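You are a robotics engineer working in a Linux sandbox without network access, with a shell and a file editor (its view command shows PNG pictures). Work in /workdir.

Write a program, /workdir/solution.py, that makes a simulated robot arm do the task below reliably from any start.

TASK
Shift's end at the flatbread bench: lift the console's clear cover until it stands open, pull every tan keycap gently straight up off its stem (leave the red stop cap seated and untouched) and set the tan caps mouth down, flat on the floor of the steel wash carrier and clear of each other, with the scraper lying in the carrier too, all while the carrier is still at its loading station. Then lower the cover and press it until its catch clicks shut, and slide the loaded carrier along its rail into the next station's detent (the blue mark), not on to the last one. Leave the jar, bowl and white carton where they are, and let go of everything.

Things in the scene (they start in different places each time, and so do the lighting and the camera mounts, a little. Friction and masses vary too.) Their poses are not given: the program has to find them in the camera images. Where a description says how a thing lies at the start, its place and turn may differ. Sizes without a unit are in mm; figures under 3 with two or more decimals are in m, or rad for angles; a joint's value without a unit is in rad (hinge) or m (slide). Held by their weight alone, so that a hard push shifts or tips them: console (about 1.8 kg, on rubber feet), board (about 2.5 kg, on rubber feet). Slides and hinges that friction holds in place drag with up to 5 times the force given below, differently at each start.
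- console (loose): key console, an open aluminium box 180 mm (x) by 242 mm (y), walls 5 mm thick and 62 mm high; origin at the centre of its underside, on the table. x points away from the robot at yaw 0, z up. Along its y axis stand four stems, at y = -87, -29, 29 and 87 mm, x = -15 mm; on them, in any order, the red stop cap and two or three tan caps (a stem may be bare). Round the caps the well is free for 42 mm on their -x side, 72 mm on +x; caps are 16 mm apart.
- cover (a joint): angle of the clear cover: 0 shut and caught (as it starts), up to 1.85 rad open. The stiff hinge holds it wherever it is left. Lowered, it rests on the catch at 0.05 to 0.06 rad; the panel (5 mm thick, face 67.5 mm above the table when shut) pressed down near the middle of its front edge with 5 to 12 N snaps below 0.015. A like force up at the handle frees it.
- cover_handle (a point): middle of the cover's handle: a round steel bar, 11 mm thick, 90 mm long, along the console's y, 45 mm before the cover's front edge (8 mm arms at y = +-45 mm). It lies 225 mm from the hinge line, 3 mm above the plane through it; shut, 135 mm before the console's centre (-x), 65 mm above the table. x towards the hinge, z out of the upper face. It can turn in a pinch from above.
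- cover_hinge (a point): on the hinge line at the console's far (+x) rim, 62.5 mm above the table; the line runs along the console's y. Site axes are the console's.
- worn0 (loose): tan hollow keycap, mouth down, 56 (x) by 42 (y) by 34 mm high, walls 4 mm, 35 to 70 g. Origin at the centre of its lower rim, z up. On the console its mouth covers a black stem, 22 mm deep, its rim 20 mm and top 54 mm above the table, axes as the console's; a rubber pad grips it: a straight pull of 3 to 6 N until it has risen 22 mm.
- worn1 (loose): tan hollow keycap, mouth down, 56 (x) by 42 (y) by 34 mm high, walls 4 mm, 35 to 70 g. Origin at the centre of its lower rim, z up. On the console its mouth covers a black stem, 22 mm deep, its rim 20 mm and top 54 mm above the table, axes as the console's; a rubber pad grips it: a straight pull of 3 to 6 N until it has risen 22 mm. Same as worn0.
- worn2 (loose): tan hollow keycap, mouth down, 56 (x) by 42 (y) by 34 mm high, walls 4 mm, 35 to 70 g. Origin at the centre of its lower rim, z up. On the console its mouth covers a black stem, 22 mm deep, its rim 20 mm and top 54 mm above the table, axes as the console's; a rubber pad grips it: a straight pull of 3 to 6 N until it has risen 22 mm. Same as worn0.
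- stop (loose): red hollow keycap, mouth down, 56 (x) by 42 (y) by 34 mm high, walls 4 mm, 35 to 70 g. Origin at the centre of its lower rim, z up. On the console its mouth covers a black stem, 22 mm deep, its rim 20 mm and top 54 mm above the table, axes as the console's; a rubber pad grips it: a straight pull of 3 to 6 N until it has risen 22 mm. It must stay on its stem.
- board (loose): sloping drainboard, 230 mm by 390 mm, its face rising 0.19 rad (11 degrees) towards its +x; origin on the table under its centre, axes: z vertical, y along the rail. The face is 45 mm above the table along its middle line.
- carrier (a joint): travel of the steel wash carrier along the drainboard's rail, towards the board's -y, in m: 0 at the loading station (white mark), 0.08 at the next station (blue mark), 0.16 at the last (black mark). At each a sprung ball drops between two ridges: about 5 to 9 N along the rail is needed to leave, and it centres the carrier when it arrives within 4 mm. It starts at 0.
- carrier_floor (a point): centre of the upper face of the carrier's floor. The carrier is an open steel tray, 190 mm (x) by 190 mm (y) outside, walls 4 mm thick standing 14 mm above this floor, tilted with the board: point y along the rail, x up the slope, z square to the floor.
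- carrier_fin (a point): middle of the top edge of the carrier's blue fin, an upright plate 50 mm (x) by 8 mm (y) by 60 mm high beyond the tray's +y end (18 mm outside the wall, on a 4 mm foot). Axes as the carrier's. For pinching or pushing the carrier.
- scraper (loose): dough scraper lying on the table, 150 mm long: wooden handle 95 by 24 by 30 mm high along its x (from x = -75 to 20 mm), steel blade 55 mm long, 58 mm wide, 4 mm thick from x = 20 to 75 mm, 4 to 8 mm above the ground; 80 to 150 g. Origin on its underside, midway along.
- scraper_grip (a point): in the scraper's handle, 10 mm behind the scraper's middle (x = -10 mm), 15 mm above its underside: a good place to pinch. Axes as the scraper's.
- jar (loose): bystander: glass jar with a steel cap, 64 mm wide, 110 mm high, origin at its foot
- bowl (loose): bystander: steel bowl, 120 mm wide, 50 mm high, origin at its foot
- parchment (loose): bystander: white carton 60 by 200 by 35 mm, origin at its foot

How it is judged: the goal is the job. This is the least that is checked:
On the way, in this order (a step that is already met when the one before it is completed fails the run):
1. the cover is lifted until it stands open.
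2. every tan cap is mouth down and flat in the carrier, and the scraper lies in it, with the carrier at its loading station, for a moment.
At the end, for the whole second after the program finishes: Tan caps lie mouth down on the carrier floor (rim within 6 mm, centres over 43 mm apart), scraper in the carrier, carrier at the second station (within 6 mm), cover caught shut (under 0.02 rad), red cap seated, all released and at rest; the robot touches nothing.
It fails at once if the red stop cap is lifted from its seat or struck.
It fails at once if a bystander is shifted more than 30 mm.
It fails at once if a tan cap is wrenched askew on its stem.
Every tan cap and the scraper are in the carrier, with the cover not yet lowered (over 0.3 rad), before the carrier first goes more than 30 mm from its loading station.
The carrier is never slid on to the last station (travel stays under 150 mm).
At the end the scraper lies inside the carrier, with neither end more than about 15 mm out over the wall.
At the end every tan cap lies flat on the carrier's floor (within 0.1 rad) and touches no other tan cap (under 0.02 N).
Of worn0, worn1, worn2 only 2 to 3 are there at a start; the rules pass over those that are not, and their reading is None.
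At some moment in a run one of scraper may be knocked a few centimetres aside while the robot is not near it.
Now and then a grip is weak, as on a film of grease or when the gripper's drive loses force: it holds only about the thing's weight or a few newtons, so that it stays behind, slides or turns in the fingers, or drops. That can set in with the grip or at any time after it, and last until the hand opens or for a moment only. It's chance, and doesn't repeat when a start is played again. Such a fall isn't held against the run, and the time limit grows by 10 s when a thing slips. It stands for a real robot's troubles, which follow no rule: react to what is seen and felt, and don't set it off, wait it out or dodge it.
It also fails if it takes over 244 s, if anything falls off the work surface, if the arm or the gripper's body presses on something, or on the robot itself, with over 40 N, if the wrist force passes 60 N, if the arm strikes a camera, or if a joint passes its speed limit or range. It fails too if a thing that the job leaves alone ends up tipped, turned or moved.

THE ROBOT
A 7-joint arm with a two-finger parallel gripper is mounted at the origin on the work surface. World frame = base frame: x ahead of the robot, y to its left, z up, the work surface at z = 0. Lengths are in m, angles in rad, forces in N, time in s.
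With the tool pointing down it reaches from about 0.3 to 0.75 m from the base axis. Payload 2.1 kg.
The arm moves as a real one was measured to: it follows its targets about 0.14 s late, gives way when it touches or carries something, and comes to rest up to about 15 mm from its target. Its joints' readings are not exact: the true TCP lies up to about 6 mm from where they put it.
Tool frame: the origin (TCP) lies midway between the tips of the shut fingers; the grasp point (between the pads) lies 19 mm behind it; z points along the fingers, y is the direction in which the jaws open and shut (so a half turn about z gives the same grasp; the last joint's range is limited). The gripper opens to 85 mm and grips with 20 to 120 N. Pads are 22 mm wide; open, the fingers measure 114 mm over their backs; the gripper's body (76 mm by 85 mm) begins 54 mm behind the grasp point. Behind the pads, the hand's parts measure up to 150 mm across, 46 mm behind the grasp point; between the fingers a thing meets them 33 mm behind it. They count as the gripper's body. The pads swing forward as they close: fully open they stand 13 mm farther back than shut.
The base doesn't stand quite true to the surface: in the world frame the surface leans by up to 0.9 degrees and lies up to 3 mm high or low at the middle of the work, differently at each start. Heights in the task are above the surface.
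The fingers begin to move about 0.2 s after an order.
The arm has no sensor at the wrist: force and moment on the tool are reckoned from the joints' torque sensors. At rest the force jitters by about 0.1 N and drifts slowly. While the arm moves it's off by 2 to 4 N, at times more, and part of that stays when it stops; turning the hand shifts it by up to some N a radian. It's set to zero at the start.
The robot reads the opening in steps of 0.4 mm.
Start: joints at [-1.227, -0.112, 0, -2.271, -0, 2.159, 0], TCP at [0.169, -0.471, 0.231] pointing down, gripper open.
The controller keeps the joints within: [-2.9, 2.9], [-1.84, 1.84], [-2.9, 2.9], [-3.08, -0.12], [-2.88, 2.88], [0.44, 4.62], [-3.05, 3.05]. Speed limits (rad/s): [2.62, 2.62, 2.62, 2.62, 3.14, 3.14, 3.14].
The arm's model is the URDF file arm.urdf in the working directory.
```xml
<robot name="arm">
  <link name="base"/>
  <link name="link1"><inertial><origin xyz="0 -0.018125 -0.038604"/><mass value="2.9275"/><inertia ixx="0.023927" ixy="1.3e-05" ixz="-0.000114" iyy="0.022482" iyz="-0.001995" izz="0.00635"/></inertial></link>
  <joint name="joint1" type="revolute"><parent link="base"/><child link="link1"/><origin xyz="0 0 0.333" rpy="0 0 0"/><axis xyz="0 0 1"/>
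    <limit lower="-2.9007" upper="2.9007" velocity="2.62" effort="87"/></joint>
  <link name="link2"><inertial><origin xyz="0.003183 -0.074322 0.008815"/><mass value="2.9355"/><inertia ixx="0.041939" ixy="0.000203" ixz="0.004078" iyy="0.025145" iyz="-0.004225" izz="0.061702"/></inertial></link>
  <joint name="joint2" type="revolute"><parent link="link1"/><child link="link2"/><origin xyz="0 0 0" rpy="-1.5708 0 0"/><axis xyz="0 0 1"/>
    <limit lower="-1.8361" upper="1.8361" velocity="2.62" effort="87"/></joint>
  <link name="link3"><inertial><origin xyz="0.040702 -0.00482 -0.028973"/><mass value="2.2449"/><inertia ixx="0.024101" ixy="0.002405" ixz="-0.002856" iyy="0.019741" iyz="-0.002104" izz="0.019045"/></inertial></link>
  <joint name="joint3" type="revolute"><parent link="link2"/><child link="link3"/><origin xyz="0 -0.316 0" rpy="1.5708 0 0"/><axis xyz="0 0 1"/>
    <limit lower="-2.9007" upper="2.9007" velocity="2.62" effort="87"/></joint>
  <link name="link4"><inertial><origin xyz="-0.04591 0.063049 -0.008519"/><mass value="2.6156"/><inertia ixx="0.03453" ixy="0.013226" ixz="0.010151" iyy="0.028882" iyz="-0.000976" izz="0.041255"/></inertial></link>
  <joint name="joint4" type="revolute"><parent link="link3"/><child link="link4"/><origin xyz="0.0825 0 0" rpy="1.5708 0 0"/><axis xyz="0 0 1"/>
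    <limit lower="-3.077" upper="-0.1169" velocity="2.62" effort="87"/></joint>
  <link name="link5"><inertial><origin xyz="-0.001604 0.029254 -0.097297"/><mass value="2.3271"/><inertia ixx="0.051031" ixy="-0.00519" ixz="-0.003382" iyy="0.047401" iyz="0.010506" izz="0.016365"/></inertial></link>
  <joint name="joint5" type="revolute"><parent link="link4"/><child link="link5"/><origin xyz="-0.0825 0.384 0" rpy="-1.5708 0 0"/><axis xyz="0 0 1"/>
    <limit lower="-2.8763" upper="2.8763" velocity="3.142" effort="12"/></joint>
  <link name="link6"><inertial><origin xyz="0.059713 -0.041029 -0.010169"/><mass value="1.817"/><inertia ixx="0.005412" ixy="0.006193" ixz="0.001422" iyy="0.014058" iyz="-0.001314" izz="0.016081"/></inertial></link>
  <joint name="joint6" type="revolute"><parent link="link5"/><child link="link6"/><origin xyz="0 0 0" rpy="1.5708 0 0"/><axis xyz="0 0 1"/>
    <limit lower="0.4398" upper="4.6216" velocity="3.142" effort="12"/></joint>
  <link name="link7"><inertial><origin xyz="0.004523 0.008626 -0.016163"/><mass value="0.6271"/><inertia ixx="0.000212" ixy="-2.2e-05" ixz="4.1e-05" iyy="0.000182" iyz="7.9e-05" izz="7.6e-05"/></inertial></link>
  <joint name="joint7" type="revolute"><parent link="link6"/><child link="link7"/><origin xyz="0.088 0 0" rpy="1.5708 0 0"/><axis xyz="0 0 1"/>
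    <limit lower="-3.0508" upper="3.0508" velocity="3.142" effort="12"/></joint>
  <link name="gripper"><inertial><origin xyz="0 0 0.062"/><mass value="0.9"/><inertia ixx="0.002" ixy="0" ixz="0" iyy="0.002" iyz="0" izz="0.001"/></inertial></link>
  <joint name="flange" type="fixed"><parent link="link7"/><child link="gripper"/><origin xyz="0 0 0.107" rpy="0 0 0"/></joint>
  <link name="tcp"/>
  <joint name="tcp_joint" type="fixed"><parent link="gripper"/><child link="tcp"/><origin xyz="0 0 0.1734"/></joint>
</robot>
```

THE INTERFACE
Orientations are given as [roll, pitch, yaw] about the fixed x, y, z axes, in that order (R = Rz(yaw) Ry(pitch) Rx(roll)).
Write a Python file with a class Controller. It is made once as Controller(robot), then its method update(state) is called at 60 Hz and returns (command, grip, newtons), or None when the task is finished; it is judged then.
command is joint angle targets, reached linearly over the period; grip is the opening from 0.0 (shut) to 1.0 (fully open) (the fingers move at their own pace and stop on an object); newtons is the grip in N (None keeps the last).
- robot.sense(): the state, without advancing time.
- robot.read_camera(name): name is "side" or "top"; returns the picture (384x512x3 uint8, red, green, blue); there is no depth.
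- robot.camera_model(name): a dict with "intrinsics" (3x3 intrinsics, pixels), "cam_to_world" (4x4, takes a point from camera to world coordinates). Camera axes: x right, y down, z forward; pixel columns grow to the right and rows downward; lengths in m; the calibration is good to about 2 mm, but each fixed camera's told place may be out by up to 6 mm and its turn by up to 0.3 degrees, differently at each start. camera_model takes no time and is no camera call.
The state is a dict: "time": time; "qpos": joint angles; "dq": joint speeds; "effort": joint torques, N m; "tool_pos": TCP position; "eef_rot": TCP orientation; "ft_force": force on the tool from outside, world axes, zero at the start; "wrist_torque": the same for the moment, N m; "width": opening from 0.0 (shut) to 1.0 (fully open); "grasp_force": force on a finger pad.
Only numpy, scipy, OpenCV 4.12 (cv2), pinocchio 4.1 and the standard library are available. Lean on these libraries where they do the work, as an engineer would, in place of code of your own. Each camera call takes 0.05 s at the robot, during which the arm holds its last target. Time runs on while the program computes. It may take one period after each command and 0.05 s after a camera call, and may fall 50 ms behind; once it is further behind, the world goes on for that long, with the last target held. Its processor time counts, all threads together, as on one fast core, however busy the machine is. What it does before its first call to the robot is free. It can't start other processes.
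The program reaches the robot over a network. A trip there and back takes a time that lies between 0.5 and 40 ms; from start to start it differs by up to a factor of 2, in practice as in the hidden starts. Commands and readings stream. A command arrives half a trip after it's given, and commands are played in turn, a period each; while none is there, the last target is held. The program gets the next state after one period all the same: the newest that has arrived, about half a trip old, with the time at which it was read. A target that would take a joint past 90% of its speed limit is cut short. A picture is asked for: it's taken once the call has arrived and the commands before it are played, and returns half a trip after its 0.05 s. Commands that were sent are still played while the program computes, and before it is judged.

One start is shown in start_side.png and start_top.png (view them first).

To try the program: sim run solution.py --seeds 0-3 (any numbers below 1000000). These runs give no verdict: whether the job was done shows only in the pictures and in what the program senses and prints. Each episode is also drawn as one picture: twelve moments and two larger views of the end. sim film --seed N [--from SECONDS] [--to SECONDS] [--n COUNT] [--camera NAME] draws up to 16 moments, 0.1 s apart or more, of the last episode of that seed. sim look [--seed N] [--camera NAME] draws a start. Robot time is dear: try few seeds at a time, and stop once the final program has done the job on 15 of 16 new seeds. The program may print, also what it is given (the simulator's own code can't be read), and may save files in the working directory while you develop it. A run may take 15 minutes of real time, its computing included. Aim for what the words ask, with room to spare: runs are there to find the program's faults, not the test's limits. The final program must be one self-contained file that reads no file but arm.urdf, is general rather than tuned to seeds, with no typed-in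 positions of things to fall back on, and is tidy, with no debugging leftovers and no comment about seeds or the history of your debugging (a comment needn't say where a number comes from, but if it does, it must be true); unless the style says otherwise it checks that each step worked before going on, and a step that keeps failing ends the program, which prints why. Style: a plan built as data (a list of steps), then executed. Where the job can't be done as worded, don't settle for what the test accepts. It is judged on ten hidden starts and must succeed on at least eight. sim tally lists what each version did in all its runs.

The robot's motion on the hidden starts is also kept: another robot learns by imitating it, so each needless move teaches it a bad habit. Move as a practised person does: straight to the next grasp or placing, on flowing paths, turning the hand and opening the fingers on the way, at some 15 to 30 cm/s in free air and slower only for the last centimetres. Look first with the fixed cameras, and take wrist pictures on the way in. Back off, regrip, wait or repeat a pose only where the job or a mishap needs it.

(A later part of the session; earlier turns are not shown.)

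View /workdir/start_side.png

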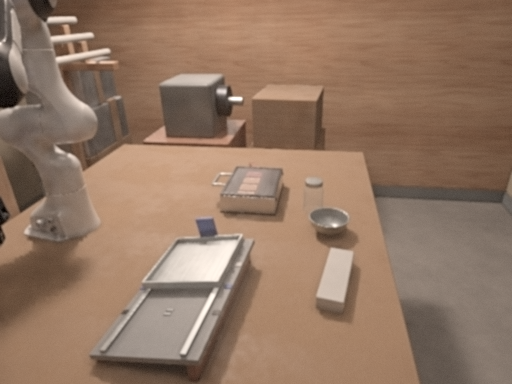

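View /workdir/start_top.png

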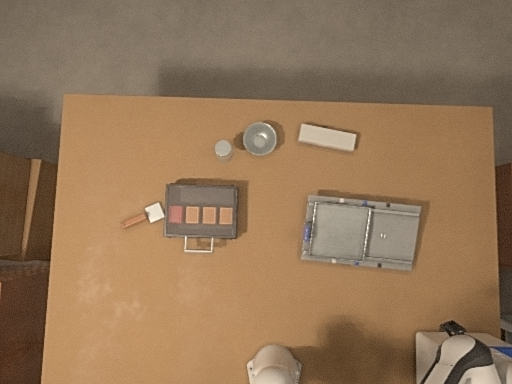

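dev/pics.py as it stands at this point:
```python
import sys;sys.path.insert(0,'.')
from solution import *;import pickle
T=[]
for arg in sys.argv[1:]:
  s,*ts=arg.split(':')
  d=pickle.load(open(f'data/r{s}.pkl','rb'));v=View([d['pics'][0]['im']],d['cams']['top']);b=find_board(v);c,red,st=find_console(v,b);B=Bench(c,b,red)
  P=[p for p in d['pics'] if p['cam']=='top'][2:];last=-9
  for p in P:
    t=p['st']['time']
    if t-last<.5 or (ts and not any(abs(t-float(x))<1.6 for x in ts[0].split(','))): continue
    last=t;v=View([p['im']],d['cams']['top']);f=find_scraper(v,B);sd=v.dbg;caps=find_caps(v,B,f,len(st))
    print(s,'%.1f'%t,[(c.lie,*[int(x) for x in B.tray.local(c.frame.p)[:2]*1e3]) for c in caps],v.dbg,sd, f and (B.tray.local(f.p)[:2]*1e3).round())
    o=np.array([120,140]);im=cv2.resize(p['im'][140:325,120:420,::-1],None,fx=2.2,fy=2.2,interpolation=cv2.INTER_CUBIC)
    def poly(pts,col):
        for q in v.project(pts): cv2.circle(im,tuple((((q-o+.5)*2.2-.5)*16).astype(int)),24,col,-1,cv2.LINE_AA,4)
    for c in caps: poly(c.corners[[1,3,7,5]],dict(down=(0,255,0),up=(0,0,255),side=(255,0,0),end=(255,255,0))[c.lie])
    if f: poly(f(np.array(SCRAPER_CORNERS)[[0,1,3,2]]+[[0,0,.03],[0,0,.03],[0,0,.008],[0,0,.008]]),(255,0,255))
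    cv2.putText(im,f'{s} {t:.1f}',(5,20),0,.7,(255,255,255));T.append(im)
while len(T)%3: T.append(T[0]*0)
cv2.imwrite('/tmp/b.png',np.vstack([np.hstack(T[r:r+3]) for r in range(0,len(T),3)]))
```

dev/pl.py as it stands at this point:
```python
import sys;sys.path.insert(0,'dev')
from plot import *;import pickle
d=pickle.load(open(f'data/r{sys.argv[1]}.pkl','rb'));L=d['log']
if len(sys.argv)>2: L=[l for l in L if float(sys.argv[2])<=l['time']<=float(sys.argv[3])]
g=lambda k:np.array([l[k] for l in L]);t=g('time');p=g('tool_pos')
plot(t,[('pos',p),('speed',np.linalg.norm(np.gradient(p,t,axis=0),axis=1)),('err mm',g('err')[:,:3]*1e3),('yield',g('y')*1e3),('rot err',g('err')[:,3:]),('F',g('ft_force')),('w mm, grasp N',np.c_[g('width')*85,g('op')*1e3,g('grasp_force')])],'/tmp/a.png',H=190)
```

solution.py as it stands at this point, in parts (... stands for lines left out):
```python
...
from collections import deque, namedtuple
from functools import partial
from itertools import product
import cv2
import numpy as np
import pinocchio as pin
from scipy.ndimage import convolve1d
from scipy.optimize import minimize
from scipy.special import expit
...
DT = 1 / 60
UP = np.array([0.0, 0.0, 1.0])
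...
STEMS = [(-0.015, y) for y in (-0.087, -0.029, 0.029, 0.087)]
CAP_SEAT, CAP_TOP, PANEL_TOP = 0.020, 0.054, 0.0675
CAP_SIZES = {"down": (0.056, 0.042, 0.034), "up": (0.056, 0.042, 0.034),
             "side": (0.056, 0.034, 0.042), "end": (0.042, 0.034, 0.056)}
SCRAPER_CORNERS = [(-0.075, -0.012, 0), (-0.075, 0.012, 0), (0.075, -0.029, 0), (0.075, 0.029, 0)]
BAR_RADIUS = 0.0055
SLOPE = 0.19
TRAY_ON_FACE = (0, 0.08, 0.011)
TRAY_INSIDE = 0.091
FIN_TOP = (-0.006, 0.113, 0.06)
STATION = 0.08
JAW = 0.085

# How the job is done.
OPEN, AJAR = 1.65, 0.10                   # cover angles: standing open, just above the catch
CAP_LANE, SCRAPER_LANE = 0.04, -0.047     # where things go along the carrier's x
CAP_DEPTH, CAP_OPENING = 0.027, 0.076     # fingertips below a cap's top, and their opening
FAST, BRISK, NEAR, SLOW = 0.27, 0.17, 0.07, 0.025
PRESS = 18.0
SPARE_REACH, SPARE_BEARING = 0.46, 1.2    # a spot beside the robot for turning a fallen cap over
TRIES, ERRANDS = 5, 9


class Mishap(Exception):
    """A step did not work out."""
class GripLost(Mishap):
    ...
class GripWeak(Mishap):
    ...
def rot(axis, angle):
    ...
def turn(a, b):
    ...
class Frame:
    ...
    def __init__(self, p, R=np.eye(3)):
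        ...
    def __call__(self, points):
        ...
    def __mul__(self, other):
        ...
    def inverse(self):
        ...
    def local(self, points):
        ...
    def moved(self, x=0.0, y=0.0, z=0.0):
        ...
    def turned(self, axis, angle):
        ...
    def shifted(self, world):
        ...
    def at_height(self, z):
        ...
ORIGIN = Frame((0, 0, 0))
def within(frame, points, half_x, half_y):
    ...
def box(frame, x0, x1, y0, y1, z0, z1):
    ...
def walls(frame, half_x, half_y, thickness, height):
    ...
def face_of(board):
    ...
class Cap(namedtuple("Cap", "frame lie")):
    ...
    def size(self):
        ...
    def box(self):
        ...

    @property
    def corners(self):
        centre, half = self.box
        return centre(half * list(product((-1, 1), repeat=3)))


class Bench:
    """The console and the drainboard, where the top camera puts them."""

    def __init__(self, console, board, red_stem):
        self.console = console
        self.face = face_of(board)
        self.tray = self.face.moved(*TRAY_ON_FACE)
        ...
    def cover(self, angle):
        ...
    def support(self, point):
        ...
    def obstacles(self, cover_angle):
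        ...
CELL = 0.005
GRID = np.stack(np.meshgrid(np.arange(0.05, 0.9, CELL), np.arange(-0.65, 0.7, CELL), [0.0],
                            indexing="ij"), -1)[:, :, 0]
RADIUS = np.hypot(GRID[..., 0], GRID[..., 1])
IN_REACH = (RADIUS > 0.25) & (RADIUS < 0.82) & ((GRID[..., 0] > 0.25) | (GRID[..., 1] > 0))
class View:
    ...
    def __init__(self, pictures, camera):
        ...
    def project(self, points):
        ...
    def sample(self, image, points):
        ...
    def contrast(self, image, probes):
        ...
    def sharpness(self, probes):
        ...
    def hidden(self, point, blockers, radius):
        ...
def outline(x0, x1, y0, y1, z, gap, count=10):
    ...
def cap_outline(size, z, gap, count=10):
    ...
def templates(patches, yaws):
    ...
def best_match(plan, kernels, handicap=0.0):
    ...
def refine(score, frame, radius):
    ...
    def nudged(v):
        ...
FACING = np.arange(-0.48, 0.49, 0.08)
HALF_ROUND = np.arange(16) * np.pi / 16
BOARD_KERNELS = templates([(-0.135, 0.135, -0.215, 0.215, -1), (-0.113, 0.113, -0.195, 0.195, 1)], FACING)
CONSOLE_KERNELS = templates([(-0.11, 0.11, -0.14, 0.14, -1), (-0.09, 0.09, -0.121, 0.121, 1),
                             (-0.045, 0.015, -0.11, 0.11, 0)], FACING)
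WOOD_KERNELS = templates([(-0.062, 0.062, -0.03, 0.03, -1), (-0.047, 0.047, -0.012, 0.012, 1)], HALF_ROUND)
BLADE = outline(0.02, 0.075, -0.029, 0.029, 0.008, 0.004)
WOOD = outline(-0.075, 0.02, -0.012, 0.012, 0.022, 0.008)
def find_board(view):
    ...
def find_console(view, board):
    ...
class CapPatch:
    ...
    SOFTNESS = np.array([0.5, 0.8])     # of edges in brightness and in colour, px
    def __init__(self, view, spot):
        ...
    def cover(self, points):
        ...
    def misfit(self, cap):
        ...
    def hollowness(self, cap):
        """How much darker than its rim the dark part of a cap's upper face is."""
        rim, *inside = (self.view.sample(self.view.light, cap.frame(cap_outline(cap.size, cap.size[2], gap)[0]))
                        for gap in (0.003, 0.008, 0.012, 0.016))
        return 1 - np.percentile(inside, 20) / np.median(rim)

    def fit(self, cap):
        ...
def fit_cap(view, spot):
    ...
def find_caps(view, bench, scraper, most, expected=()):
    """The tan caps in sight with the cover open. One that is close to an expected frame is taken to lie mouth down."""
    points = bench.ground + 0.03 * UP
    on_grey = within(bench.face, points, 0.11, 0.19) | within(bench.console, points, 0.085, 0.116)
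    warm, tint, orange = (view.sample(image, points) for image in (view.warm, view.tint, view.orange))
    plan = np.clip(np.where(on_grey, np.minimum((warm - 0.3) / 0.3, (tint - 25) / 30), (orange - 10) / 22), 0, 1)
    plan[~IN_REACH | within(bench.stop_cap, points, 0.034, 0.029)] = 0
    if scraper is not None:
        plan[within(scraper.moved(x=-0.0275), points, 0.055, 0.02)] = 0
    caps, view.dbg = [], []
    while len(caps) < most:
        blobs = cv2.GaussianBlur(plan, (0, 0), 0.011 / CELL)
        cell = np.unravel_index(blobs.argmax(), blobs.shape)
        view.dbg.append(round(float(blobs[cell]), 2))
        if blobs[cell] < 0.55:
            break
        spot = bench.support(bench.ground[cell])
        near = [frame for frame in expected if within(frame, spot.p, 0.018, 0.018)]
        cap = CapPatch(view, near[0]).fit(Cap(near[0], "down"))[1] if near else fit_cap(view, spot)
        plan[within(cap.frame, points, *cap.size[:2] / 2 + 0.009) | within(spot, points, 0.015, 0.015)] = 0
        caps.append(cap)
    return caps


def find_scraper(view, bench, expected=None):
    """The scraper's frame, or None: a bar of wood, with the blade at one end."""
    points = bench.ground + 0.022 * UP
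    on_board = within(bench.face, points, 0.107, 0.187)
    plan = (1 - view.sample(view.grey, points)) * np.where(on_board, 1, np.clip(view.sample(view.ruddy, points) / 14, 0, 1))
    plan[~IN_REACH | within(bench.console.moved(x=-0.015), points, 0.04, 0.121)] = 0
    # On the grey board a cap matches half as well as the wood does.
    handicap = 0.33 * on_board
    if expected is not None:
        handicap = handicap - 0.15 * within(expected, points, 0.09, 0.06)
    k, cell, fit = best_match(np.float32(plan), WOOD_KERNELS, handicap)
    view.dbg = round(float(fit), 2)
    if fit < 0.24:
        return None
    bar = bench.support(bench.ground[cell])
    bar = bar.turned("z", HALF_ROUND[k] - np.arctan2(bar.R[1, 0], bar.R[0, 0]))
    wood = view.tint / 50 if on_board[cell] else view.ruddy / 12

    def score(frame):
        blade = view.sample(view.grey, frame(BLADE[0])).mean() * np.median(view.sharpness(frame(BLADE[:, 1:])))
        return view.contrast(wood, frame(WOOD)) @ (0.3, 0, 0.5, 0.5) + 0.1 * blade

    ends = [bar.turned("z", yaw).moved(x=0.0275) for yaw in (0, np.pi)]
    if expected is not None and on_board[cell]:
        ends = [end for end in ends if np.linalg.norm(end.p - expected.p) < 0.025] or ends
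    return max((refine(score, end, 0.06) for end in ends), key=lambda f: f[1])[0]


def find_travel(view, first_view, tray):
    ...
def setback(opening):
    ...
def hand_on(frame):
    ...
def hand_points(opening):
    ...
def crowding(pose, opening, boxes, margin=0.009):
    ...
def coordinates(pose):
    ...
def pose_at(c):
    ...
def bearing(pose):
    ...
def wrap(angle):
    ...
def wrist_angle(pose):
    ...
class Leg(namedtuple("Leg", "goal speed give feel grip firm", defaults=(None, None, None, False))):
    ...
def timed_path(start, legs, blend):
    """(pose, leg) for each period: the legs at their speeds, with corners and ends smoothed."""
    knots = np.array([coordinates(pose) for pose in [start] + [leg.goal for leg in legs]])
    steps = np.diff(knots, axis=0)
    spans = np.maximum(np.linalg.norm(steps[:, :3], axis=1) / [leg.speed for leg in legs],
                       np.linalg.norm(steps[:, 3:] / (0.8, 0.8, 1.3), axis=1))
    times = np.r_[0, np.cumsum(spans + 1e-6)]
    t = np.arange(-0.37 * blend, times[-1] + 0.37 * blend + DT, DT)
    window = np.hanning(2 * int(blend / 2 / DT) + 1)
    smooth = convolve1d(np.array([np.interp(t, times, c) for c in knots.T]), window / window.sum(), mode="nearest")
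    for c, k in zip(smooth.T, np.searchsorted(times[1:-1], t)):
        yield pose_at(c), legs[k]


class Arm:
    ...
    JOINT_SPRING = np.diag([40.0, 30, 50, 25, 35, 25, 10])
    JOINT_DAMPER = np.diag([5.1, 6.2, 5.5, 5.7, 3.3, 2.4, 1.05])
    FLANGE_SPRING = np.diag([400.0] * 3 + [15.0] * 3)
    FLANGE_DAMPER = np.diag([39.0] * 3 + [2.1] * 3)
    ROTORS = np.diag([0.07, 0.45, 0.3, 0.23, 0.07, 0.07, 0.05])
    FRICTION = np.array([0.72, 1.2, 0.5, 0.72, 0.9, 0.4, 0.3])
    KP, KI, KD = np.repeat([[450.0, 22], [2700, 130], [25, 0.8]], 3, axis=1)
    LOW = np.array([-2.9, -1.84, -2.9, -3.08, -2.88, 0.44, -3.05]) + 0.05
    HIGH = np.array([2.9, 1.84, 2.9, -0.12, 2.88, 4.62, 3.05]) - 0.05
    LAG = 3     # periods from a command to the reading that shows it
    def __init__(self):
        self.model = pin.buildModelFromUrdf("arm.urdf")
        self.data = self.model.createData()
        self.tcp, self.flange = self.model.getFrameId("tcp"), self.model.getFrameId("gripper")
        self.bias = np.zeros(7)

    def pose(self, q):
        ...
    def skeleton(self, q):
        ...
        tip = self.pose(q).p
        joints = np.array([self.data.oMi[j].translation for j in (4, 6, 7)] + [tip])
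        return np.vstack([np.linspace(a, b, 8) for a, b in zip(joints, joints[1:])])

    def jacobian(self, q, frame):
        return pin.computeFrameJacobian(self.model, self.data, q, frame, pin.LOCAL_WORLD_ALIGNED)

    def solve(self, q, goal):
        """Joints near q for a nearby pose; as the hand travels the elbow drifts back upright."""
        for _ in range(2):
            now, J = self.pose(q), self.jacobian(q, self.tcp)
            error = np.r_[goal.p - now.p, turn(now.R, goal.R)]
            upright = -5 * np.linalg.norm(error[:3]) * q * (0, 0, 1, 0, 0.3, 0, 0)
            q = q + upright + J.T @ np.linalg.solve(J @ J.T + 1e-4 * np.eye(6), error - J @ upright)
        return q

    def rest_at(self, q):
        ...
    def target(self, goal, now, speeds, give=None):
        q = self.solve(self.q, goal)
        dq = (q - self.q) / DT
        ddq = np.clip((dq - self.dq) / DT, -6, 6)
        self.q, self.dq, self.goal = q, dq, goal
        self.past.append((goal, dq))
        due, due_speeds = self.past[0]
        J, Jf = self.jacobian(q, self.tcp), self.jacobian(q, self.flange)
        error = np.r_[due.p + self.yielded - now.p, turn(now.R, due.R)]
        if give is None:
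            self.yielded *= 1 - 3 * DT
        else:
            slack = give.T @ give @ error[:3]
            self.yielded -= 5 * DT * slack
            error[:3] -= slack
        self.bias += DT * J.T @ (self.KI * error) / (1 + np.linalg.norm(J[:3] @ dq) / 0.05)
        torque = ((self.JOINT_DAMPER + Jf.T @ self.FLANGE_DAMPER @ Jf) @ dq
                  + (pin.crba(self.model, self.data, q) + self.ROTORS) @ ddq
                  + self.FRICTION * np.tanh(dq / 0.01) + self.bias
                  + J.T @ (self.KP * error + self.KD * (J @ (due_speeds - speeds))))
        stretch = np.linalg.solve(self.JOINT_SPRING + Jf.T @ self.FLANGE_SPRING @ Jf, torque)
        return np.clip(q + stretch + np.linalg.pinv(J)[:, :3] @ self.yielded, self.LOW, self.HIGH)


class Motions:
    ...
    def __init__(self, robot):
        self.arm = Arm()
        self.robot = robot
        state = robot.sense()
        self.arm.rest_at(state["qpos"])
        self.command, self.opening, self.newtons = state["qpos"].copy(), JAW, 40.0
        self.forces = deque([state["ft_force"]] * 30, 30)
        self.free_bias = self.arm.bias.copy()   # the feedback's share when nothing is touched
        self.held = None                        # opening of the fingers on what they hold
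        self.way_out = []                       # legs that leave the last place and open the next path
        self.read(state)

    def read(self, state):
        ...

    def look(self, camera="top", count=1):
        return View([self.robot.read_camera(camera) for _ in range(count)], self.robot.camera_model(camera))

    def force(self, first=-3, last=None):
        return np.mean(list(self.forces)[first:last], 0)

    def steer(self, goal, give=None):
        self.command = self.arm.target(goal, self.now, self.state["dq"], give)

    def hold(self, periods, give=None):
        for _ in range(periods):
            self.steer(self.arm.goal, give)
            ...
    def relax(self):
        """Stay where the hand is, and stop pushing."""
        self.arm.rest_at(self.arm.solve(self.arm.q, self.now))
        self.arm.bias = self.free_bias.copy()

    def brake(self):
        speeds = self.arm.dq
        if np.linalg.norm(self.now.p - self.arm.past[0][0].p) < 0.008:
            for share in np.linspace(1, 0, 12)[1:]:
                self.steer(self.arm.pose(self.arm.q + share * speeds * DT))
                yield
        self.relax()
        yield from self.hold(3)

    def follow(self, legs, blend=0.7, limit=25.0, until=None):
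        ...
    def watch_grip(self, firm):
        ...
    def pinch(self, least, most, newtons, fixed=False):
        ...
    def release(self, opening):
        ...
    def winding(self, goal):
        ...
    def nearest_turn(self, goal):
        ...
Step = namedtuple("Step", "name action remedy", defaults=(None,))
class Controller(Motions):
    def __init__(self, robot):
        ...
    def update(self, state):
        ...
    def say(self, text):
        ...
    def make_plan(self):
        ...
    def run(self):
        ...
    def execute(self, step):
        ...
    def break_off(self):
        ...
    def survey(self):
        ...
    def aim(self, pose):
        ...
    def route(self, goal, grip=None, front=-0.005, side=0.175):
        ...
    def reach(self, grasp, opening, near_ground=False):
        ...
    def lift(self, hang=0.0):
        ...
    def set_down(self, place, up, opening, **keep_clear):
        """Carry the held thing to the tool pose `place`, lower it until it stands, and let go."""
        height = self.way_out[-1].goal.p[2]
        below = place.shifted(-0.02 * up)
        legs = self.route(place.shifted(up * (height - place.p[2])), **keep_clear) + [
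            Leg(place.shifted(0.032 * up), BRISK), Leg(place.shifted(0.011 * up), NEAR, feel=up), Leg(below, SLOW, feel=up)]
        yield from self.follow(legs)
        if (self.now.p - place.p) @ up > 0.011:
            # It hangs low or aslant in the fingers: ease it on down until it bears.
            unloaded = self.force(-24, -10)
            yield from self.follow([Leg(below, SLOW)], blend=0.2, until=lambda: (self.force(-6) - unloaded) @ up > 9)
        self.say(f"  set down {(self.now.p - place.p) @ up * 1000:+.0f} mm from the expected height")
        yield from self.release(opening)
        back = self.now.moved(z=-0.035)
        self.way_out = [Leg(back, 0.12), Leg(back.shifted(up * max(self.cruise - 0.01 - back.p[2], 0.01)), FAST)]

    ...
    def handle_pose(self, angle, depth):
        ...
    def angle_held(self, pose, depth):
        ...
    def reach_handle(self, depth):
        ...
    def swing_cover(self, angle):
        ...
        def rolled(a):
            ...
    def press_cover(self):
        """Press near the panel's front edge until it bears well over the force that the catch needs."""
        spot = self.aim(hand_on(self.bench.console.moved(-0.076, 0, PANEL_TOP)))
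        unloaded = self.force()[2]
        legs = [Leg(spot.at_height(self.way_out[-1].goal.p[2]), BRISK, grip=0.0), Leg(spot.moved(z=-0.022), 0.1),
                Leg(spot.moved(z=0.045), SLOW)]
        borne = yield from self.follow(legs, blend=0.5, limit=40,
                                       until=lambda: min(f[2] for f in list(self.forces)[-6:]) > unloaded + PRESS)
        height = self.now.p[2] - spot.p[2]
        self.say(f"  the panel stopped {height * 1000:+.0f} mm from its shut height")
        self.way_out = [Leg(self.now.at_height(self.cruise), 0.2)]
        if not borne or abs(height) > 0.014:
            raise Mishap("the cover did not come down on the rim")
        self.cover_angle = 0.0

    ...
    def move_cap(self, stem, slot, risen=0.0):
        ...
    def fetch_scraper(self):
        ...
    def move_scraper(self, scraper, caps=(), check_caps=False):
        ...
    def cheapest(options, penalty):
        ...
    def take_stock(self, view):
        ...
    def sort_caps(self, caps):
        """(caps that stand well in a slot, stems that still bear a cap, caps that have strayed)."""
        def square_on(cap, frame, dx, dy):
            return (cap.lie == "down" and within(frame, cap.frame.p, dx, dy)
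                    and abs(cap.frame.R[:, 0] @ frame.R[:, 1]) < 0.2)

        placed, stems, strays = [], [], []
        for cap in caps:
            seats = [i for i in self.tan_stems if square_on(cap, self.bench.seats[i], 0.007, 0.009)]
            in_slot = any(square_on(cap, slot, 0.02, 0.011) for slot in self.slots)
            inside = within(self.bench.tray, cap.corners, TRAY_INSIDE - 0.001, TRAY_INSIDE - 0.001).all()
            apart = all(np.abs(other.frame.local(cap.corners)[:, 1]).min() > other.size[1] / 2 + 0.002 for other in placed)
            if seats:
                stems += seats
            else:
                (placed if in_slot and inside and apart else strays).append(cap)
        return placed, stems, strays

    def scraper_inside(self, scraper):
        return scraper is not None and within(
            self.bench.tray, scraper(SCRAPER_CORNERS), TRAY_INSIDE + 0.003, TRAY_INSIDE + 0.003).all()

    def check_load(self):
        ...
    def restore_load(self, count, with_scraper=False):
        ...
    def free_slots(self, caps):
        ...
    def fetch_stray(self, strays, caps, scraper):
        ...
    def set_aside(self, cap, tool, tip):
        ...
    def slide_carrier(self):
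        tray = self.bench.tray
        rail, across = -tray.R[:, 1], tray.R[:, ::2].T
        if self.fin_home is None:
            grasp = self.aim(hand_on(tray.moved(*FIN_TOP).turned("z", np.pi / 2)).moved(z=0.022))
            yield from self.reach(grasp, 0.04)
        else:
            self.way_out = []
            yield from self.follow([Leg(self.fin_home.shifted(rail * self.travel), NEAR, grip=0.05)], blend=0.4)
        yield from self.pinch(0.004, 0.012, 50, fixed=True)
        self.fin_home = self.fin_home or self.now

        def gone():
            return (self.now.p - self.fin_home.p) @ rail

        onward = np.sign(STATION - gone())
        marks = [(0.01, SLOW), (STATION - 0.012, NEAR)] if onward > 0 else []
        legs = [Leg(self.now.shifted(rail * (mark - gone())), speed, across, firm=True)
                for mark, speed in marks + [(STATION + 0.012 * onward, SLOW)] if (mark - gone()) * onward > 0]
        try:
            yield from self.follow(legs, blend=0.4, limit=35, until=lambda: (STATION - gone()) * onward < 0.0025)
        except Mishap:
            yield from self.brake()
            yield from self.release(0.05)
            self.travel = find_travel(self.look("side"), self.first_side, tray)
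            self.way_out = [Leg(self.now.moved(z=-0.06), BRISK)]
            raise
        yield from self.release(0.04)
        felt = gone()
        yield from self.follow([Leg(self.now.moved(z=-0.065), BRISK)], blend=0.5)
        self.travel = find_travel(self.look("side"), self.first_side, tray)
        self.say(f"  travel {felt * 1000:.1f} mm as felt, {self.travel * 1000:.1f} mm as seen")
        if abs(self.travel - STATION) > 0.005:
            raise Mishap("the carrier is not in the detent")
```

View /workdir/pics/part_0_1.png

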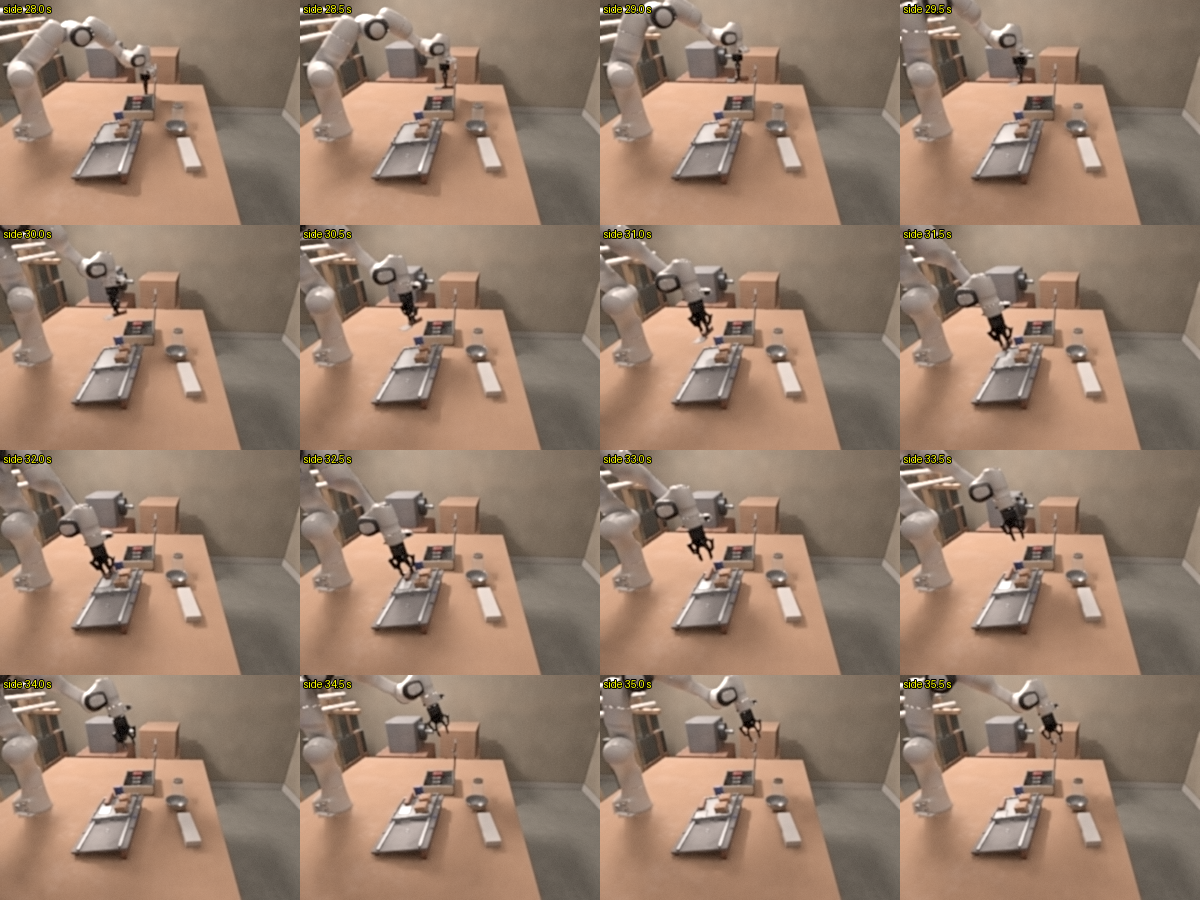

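```bash
cd /workdir; python3 - <<'E'
import pickle,cv2,numpy as np
d=pickle.load(open('data/r1.pkl','rb'))
P=[p for p in d['pics'] if p['cam']=='top'];print([round(p['st']['time'],1) for p in P])
cv2.imwrite('/tmp/b.png',np.hstack([cv2.resize(p['im'][180:260,110:190,::-1],None,fx=5,fy=5,interpolation=cv2.INTER_CUBIC) for p in (P[0],P[2],P[3])]))
L=d['log'];np.set_printoptions(precision=2,suppress=True)
for l in L[::12]:
    if 27.4<l['time']<32.2: print(round(l['time'],1),l['wrist_torque'],l['ft_force'],l['grasp_force'].__round__(1),end=' | ')
E
```

View /tmp/b.png

```text
[0.1, 0.1, 23.0, 27.2, 35.6, 38.3, 38.4, 38.4, 45.5, 45.6, 45.7]
27.6 [-0.34  0.06  0.38] [0.57 4.36 8.48] 14.1 | 27.8 [0.11 0.06 0.52] [1.22 6.06 1.12] 48.8 | 28.0 [0.15 0.07 0.57] [ 1.38  6.78 -2.05] 48.7 | 28.2 [0.16 0.21 0.56] [ 2.55  6.65 -4.08] 48.7 | 28.4 [0.14 0.14 0.54] [ 2.79  6.03 -3.1 ] 48.7 | 28.6 [0.17 0.19 0.58] [ 1.72  6.69 -3.03] 48.7 | 28.8 [0.21 0.05 0.59] [ 4.1   7.49 -1.92] 48.7 | 29.0 [ 0.25 -0.05  0.7 ] [ 4.41  8.51 -1.07] 48.7 | 29.2 [0.21 0.08 0.74] [ 3.04  8.88 -1.58] 48.7 | 29.4 [0.23 0.13 0.74] [ 2.06  9.38 -1.04] 48.7 | 29.6 [0.28 0.21 0.77] [ 1.21 10.3  -0.97] 48.7 | 29.8 [0.16 0.25 0.78] [-0.75  9.56 -1.72] 48.7 | 30.0 [0.19 0.17 0.87] [-0.35 10.93 -0.36] 48.7 | 30.2 [0.15 0.3  0.84] [-0.75 11.06 -1.74] 48.7 | 30.4 [0.18 0.27 0.82] [-0.57 11.49 -0.73] 48.7 | 30.6 [0.1  0.39 0.79] [-1.99 10.72 -1.92] 48.7 | 30.8 [0.15 0.41 0.81] [-3.83 11.75 -1.34] 48.7 | 31.0 [0.09 0.45 0.69] [-3.38 10.   -1.21] 48.7 | 31.2 [0.02 0.49 0.71] [-5.17  9.25  0.05] 48.7 | 31.4 [0.12 0.45 0.62] [-4.29  8.67  0.6 ] 48.6 | 31.6 [0.22 0.5  0.75] [-5.77  9.26 -0.38] 48.6 | 31.8 [-0.2   0.76  0.63] [-7.58  7.32  4.  ] 48.1 | 32.0 [0.49 1.06 1.  ] [-9.53  9.4   5.82] 50.0 | 32.2 [0.09 0.49 0.78] [-6.21  9.62 -0.16] 0.0 |
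```

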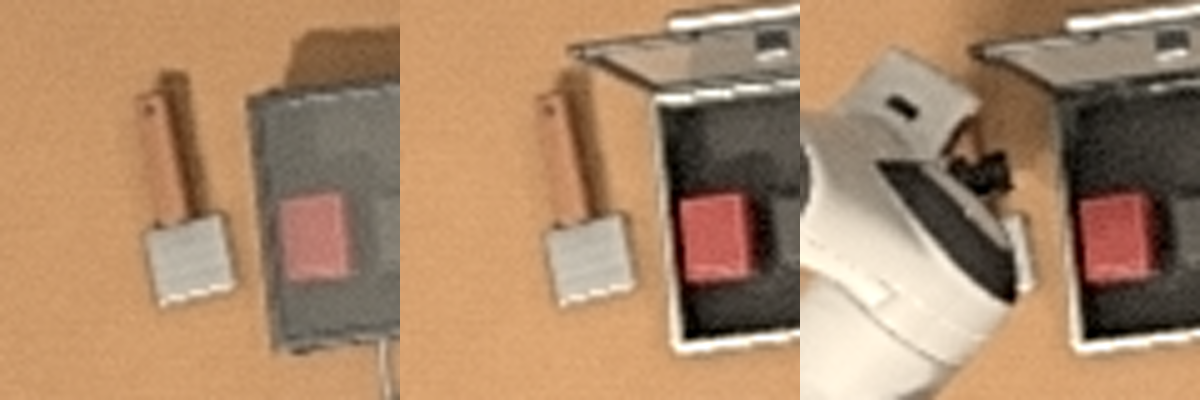

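```bash
cd /workdir; python3 - <<'E'
s=open('solution.py').read()
def R(a,b,n=1):
    global s
    assert s.count(a)>=1,a
    s=s.replace(a,b)
a=s.index("    def solve(");b=s.index("        due, due_speeds")
s=s[:a]+'''    def solve(self, q, goal, rounds=2):
        """Joints for a pose near that of q. A slight pull on joints 3 and 5 keeps singular poses calm."""
        for _ in range(rounds):
            now, J = self.pose(q), self.WEIGHTS[:, None] * self.jacobian(q, self.tcp)
            error = self.WEIGHTS * np.r_[goal.p - now.p, turn(now.R, goal.R)]
            q = q + np.linalg.solve(J.T @ J + np.diag(self.POSTURE + 1e-3), J.T @ error - self.POSTURE * q)
        return q

    def rest_at(self, goal):
        """Make a pose near the present one the reference, at rest."""
        self.q, self.dq, self.goal = self.solve(self.q, goal, 6), np.zeros(7), goal
        self.past = deque([(self.pose(self.q), self.dq)] * (self.LAG + 1), self.LAG + 1)
        self.yielded = np.zeros(3)

    def target(self, goal, now, speeds, give=None):
        q = self.solve(self.q, goal)
        dq = (q - self.q) / DT
        ddq = np.clip((dq - self.dq) / DT, -6, 6)
        self.q, self.dq, self.goal = q, dq, goal
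        self.past.append((self.pose(q), dq))
'''+s[b:]
R("    LAG = 3 ","    WEIGHTS = np.repeat([10.0, 1.0], 3)\n    POSTURE = np.array([0, 0, 0.003, 0, 0.005, 0, 0])\n    LAG = 3 ")
R("        self.arm.rest_at(state[\"qpos\"])\n","        self.arm.q = state[\"qpos\"].copy()\n        self.arm.rest_at(self.arm.pose(self.arm.q))\n")
R("        self.bias = np.zeros(7)\n","        self.q, self.bias = np.zeros(7), np.zeros(7)\n")
R("self.arm.rest_at(self.arm.solve(self.arm.q, self.now))","self.arm.rest_at(Frame(self.now.p, self.arm.goal.R))")
R("""        self.command = self.arm.target(goal, self.now, self.state["dq"], give)""","""        target = self.arm.target(goal, self.now, self.state["dq"], give)
        self.command = self.command + np.clip(target - self.command, -2.0 * DT, 2.0 * DT)""")
R("""        speeds = self.arm.dq
""","""        step = (self.arm.past[-1][0].p - self.arm.past[-2][0].p)
""")
R("self.steer(self.arm.pose(self.arm.q + share * speeds * DT))","self.steer(self.arm.goal.shifted(share * step))")
R("(0.8, 0.8, 1.3)","(0.65, 0.65, 1.3)")
R("""            unloaded = self.force(-24, -10)
            yield from self.follow([Leg(below, SLOW)], blend=0.2, until=lambda: (self.force(-6) - unloaded) @ up > 9)""","""            unloaded, self.newtons = self.force(-24, -10), 25
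            yield from self.follow([Leg(below, SLOW)], blend=0.2, until=lambda: self.bears(unloaded, up, 11))""")
R("    def steer(","""    def bears(self, unloaded, direction, newtons):
        \"\"\"Whether the hand is pushed in a direction by a force that lasts, not just by a knock.\"\"\"
        return ((np.array(self.forces)[-8:] - unloaded) @ direction).min() > newtons

    def steer(""")
R("unloaded = self.force()[2]","unloaded = self.force()")
R("""limit=40,
                                       until=lambda: min(f[2] for f in list(self.forces)[-6:]) > unloaded + PRESS)""","limit=40, until=lambda: self.bears(unloaded, UP, PRESS))")
R("PRESS = 18.0","PRESS = 16.0")
R("TRAY_INSIDE + 0.003, TRAY_INSIDE + 0.003","TRAY_INSIDE + 0.009, TRAY_INSIDE + 0.004")
R("np.minimum((warm - 0.3) / 0.3, (tint - 25) / 30)","np.minimum((warm - 0.22) / 0.2, (tint - 28) / 22)")
a=s.index("    caps, view.dbg = [], []\n    while");b=s.index("def find_scraper")
s=s[:a]+'''    caps, view.dbg = [], []

    def add(cap):
        caps.append(cap)
        plan[within(cap.frame, points, *cap.size[:2] / 2 + 0.009)] = 0

    for frame in expected:
        if plan[within(frame, points, 0.022, 0.015)].mean() > 0.7:
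            cap = CapPatch(view, frame).fit(Cap(frame, "down"))[1]
            if square_on(cap, frame, 0.02, 0.011):
                add(cap)
    while len(caps) < most:
        blobs = cv2.GaussianBlur(plan, (0, 0), 0.011 / CELL)
        cell = np.unravel_index(blobs.argmax(), blobs.shape)
        view.dbg.append(round(float(blobs[cell]), 2))
        if blobs[cell] < 0.55:
            break
        spot = bench.support(bench.ground[cell])
        add(fit_cap(view, spot))
        plan[within(spot, points, 0.015, 0.015)] = 0
    return caps


'''+s[b:]
R('''One that is close to an expected frame is taken to lie mouth down."""''','''Those that were left at the `expected` frames are sought first."""''')
R('''        def square_on(cap, frame, dx, dy):
            return (cap.lie == "down" and within(frame, cap.frame.p, dx, dy)
                    and abs(cap.frame.R[:, 0] @ frame.R[:, 1]) < 0.2)

''','')
R('''class Bench:''','''def square_on(cap, frame, dx, dy):
    """Whether a cap stands mouth down at a frame, in line with it."""
    return cap.lie == "down" and within(frame, cap.frame.p, dx, dy) and abs(cap.frame.R[:, 0] @ frame.R[:, 1]) < 0.2


class Bench:''')
R('''        rim, *inside = (self.view.sample(self.view.light, cap.frame(cap_outline(cap.size, cap.size[2], gap)[0]))
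                        for gap in (0.003, 0.008, 0.012, 0.016))
        return 1 - np.percentile(inside, 20) / np.median(rim)''','''        rings = [cap_outline(cap.size - (2 * gap, 2 * gap, 0), cap.size[2], 0)[0] for gap in np.arange(0.002, 0.017, 0.002)]
        profile = self.view.sample(self.view.light, cap.frame(rings)).mean(2)
        return np.sort(1 - profile[2:].min(0) / profile[:2].max(0))[2:].mean()''')
R("onward < 0.0025)","onward < 0.001)")
open('solution.py','w').write(s)
E
python3 dev/pics.py 19:45,59,72,84,96,108,121;python3 dev/tv3.py 3 4 5 8 9 10 11 | cut -c1-250; python3 dev/pl.py 6 55.5 60; python3 - <<'E'
from solution import *
a=Arm();np.set_printoptions(precision=3,suppress=True)
for x,y in ((.40,-.05),(.39,-.3),(.42,-.15),(.45,0),(.73,-.3)):
    g=hand_on(Frame((x,y,.06),rot('z',.1)).turned('y',-.19));q=a.solve(np.array([0,.2,0,-2.4,0,2.6,1.5]),g,40);p=a.pose(q);print(q,p.p-g.p,turn(p.R,g.R))
E
```

View /tmp/a.png

```text
19 46.2 [('down', 43, 58), ('down', 44, 3), ('down', 43, -53)] [0.99, [5.6, 5.5, 9.8, 17.2, 0.05], 0.98, [5.2, 11.2, 8.2, 18.0, 0.05], 0.92, [3.0, 1.9, 7.3, 14.4, 0.06]] 0.57 [-106.  821.]
19 59.7 [('down', 43, 59), ('down', 44, 3), ('down', 43, -54)] [0.98, [6.4, 6.3, 10.8, 18.0, 0.05], 0.98, [5.4, 11.7, 8.7, 18.4, 0.05], 0.91, [3.1, 2.0, 7.2, 14.7, 0.06]] 0.45 [-45.   3.]
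19 72.7 [('down', 43, 59), ('down', 43, -54), ('side', -387, 744)] [0.96, [-2.2, -2.5, 3.3, 11.7, 0.06], 0.91, [5.6, 4.5, 10.2, 17.8, 0.06], 0.88, [-1.3, -2.0, -3.3, -1.6, -0.02]] 0.46 [-45.   3.]
19 85.1 [('down', 43, 59), ('down', 43, -53), ('up', -382, 747)] [0.96, [-2.1, -2.4, 3.3, 11.8, 0.05], 0.91, [5.6, 4.5, 10.3, 17.9, 0.06], 0.91, [0.7, -0.6, -0.4, 0.8, 0.23]] 0.46 [-45.   3.]
19 96.8 [('down', 43, 59), ('down', 43, -54), ('side', -381, 757)] [0.96, [-2.1, -2.4, 3.3, 11.7, 0.05], 0.91, [5.6, 4.6, 10.4, 17.8, 0.06], 0.85, [-1.0, -1.9, -3.4, -1.2, -0.02]] 0.46 [-45.   3.]
19 108.9 [('down', 43, 59), ('down', 43, -54), ('down', -382, 750)] [0.96, [-2.1, -2.4, 3.3, 11.8, 0.06], 0.91, [5.7, 4.6, 10.4, 17.9, 0.06], 0.72, [-0.6, -0.1, 1.1, -0.5, 0.01]] 0.46 [-45.   2.]
19 121.2 [('down', 43, -60), ('down', 42, 58)] [0.98, [6.0, 5.2, 7.5, 17.1, -0.02], 0.95, [-1.2, -1.4, 3.6, 12.0, 0.08], 0.43] 0.48 [-45.   7.]
3 over scraper 2.55 [('down', 39, 1), ('down', 40, -56), ('down', 40, 62)] [1.0, [5.6, 4.8, 7.4, 10.3, 0.05], 0.99, [2.4, 1.2, 4.4, 9.8, 0.05], 0.99, [5.3, 3.9, 6.7, 10.6, 0.07], 0.28] 0.17 None
3 handle 2.80 [('down', 39, 1), ('down', 40, -56), ('down', 40, 62)] [1.0, [5.4, 4.7, 7.1, 9.9, 0.06], 0.99, [2.2, 1.1, 4.0, 9.7, 0.05], 0.98, [5.0, 3.7, 6.3, 10.2, 0.06], 0.28] 0.42 [-54.  -8.]
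travel 0.08250000000000009
4 over scraper 1.80 [('down', 38, -40), ('down', 38, 40)] [0.98, [0.2, -0.6, 3.6, 9.5, 0.02], 0.97, [-0.3, -1.0, 2.2, 7.7, 0.04], 0.2] 0.32 [-170.  613.]
4 handle 1.78 [('down', 38, -40), ('down', 38, 40)] [0.98, [-0.0, -0.9, 3.1, 8.9, 0.02], 0.97, [-0.9, -1.5, 1.5, 6.5, 0.04], 0.21] 0.52 [-50.  -4.]
travel 0.08350000000000009
5 over scraper 2.44 [('down', 40, -54), ('down', 40, 2), ('down', 40, 57)] [0.98, [4.0, 3.6, 6.9, 6.3, 0.03], 0.96, [4.8, 4.4, 6.9, 7.1, 0.05], 0.94, [5.0, 4.5, 6.6, 7.4, 0.03], 0.17] 0.18 None
5 handle 2.50 [('down', 40, 3), ('down', 40, -53), ('down', 39, 58)] [0.99, [4.9, 4.3, 10.9, 7.8, 0.03], 0.97, [2.1, 1.6, 6.3, 3.9, 0.06], 0.96, [5.9, 4.9, 8.8, 11.3, 0.05], 0.18] 0.46 [-47.   1.]
8 drop 1.75 [('down', 11, 410), ('up', 81, 221)] [0.97, [0.6, -0.3, 3.0, 13.2, 0.03], 0.87, [3.5, 3.3, 4.5, 4.1, 0.23], 0.38] 0.4 [-135.  675.]
8 drop 1.67 [('down', 11, 410), ('up', 81, 222)] [0.97, [0.8, -0.2, 3.0, 13.1, 0.03], 0.88, [3.3, 3.1, 4.4, 3.9, 0.22], 0.38] 0.43 [-187.  628.]
9 drop 2.69 [('down', -56, 27), ('end', -60, -58), ('side', 22, 165)] [0.99, [2.3, 1.9, 2.8, 7.9, 0.03], 0.99, [6.7, 6.4, 9.3, 5.0, 0.0], 0.89, [16.6, 15.0, 13.8, 16.2, -0.05], 0.38] 0.53 [-55. 721.]
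9 drop 2.68 [('down', -56, 27), ('end', -60, -58), ('side', 22, 166)] [0.99, [2.5, 2.0, 2.7, 8.1, 0.04], 0.99, [6.7, 6.4, 9.5, 4.9, 0.01], 0.89, [16.5, 14.8, 13.7, 16.1, -0.05], 0.39] 0.51 [-192.  123.]
10 drop 1.71 [('down', -76, 435), ('down', -54, 34)] [0.98, [-1.3, -3.4, 5.0, 14.3, 0.04], 0.98, [2.3, 1.5, 4.2, 9.3, 0.03], 0.23] 0.47 [-176.  692.]
10 drop 1.71 [('down', -76, 436), ('down', -55, 34)] [0.98, [-1.4, -3.6, 5.2, 14.7, 0.05], 0.96, [0.8, 0.3, 2.8, 6.5, 0.04], 0.29] 0.48 [-232.  526.]
11 drop 2.97 [('down', -62, -8), ('side', 47, 139), ('end', -42, 142)] [0.96, [5.6, 5.2, 10.0, 11.1, 0.04], 0.79, [19.5, 17.6, 16.3, 21.0, -0.03], 0.77, [12.8, 11.2, 11.9, 7.7, -0.04], 0.27] 0.45 [-111.  652.]
11 drop 2.43 [('end', -39, -8), ('side', 47, 139), ('end', -42, 142)] [0.86, [12.8, 9.9, 14.0, 6.1, 0.29], 0.77, [18.1, 16.0, 14.4, 19.5, -0.03], 0.76, [10.7, 9.0, 10.2, 5.8, -0.05], 0.27] 0.43 [-88.  11.]
[-0.011 -0.072 -0.1   -2.871  0.175  2.981  1.19 ] [-0.  0.  0.] [ 0.005 -0.002  0.001]
[-0.868  0.142  0.192 -2.539  0.307  2.798  0.508] [ 0. -0.  0.] [ 0.002 -0.004  0.   ]
[-0.385  0.03   0.055 -2.718  0.312  2.907  0.843] [0. 0. 0.] [ 0.005 -0.005  0.001]
[-0.015  0.035  0.02  -2.731  0.081  2.954  1.399] [0. 0. 0.] [ 0.002 -0.     0.   ]
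[-0.471  0.87   0.08  -1.315  0.046  2.347  1.017] [ 0.  0. -0.] [ 0. -0.  0.]
```

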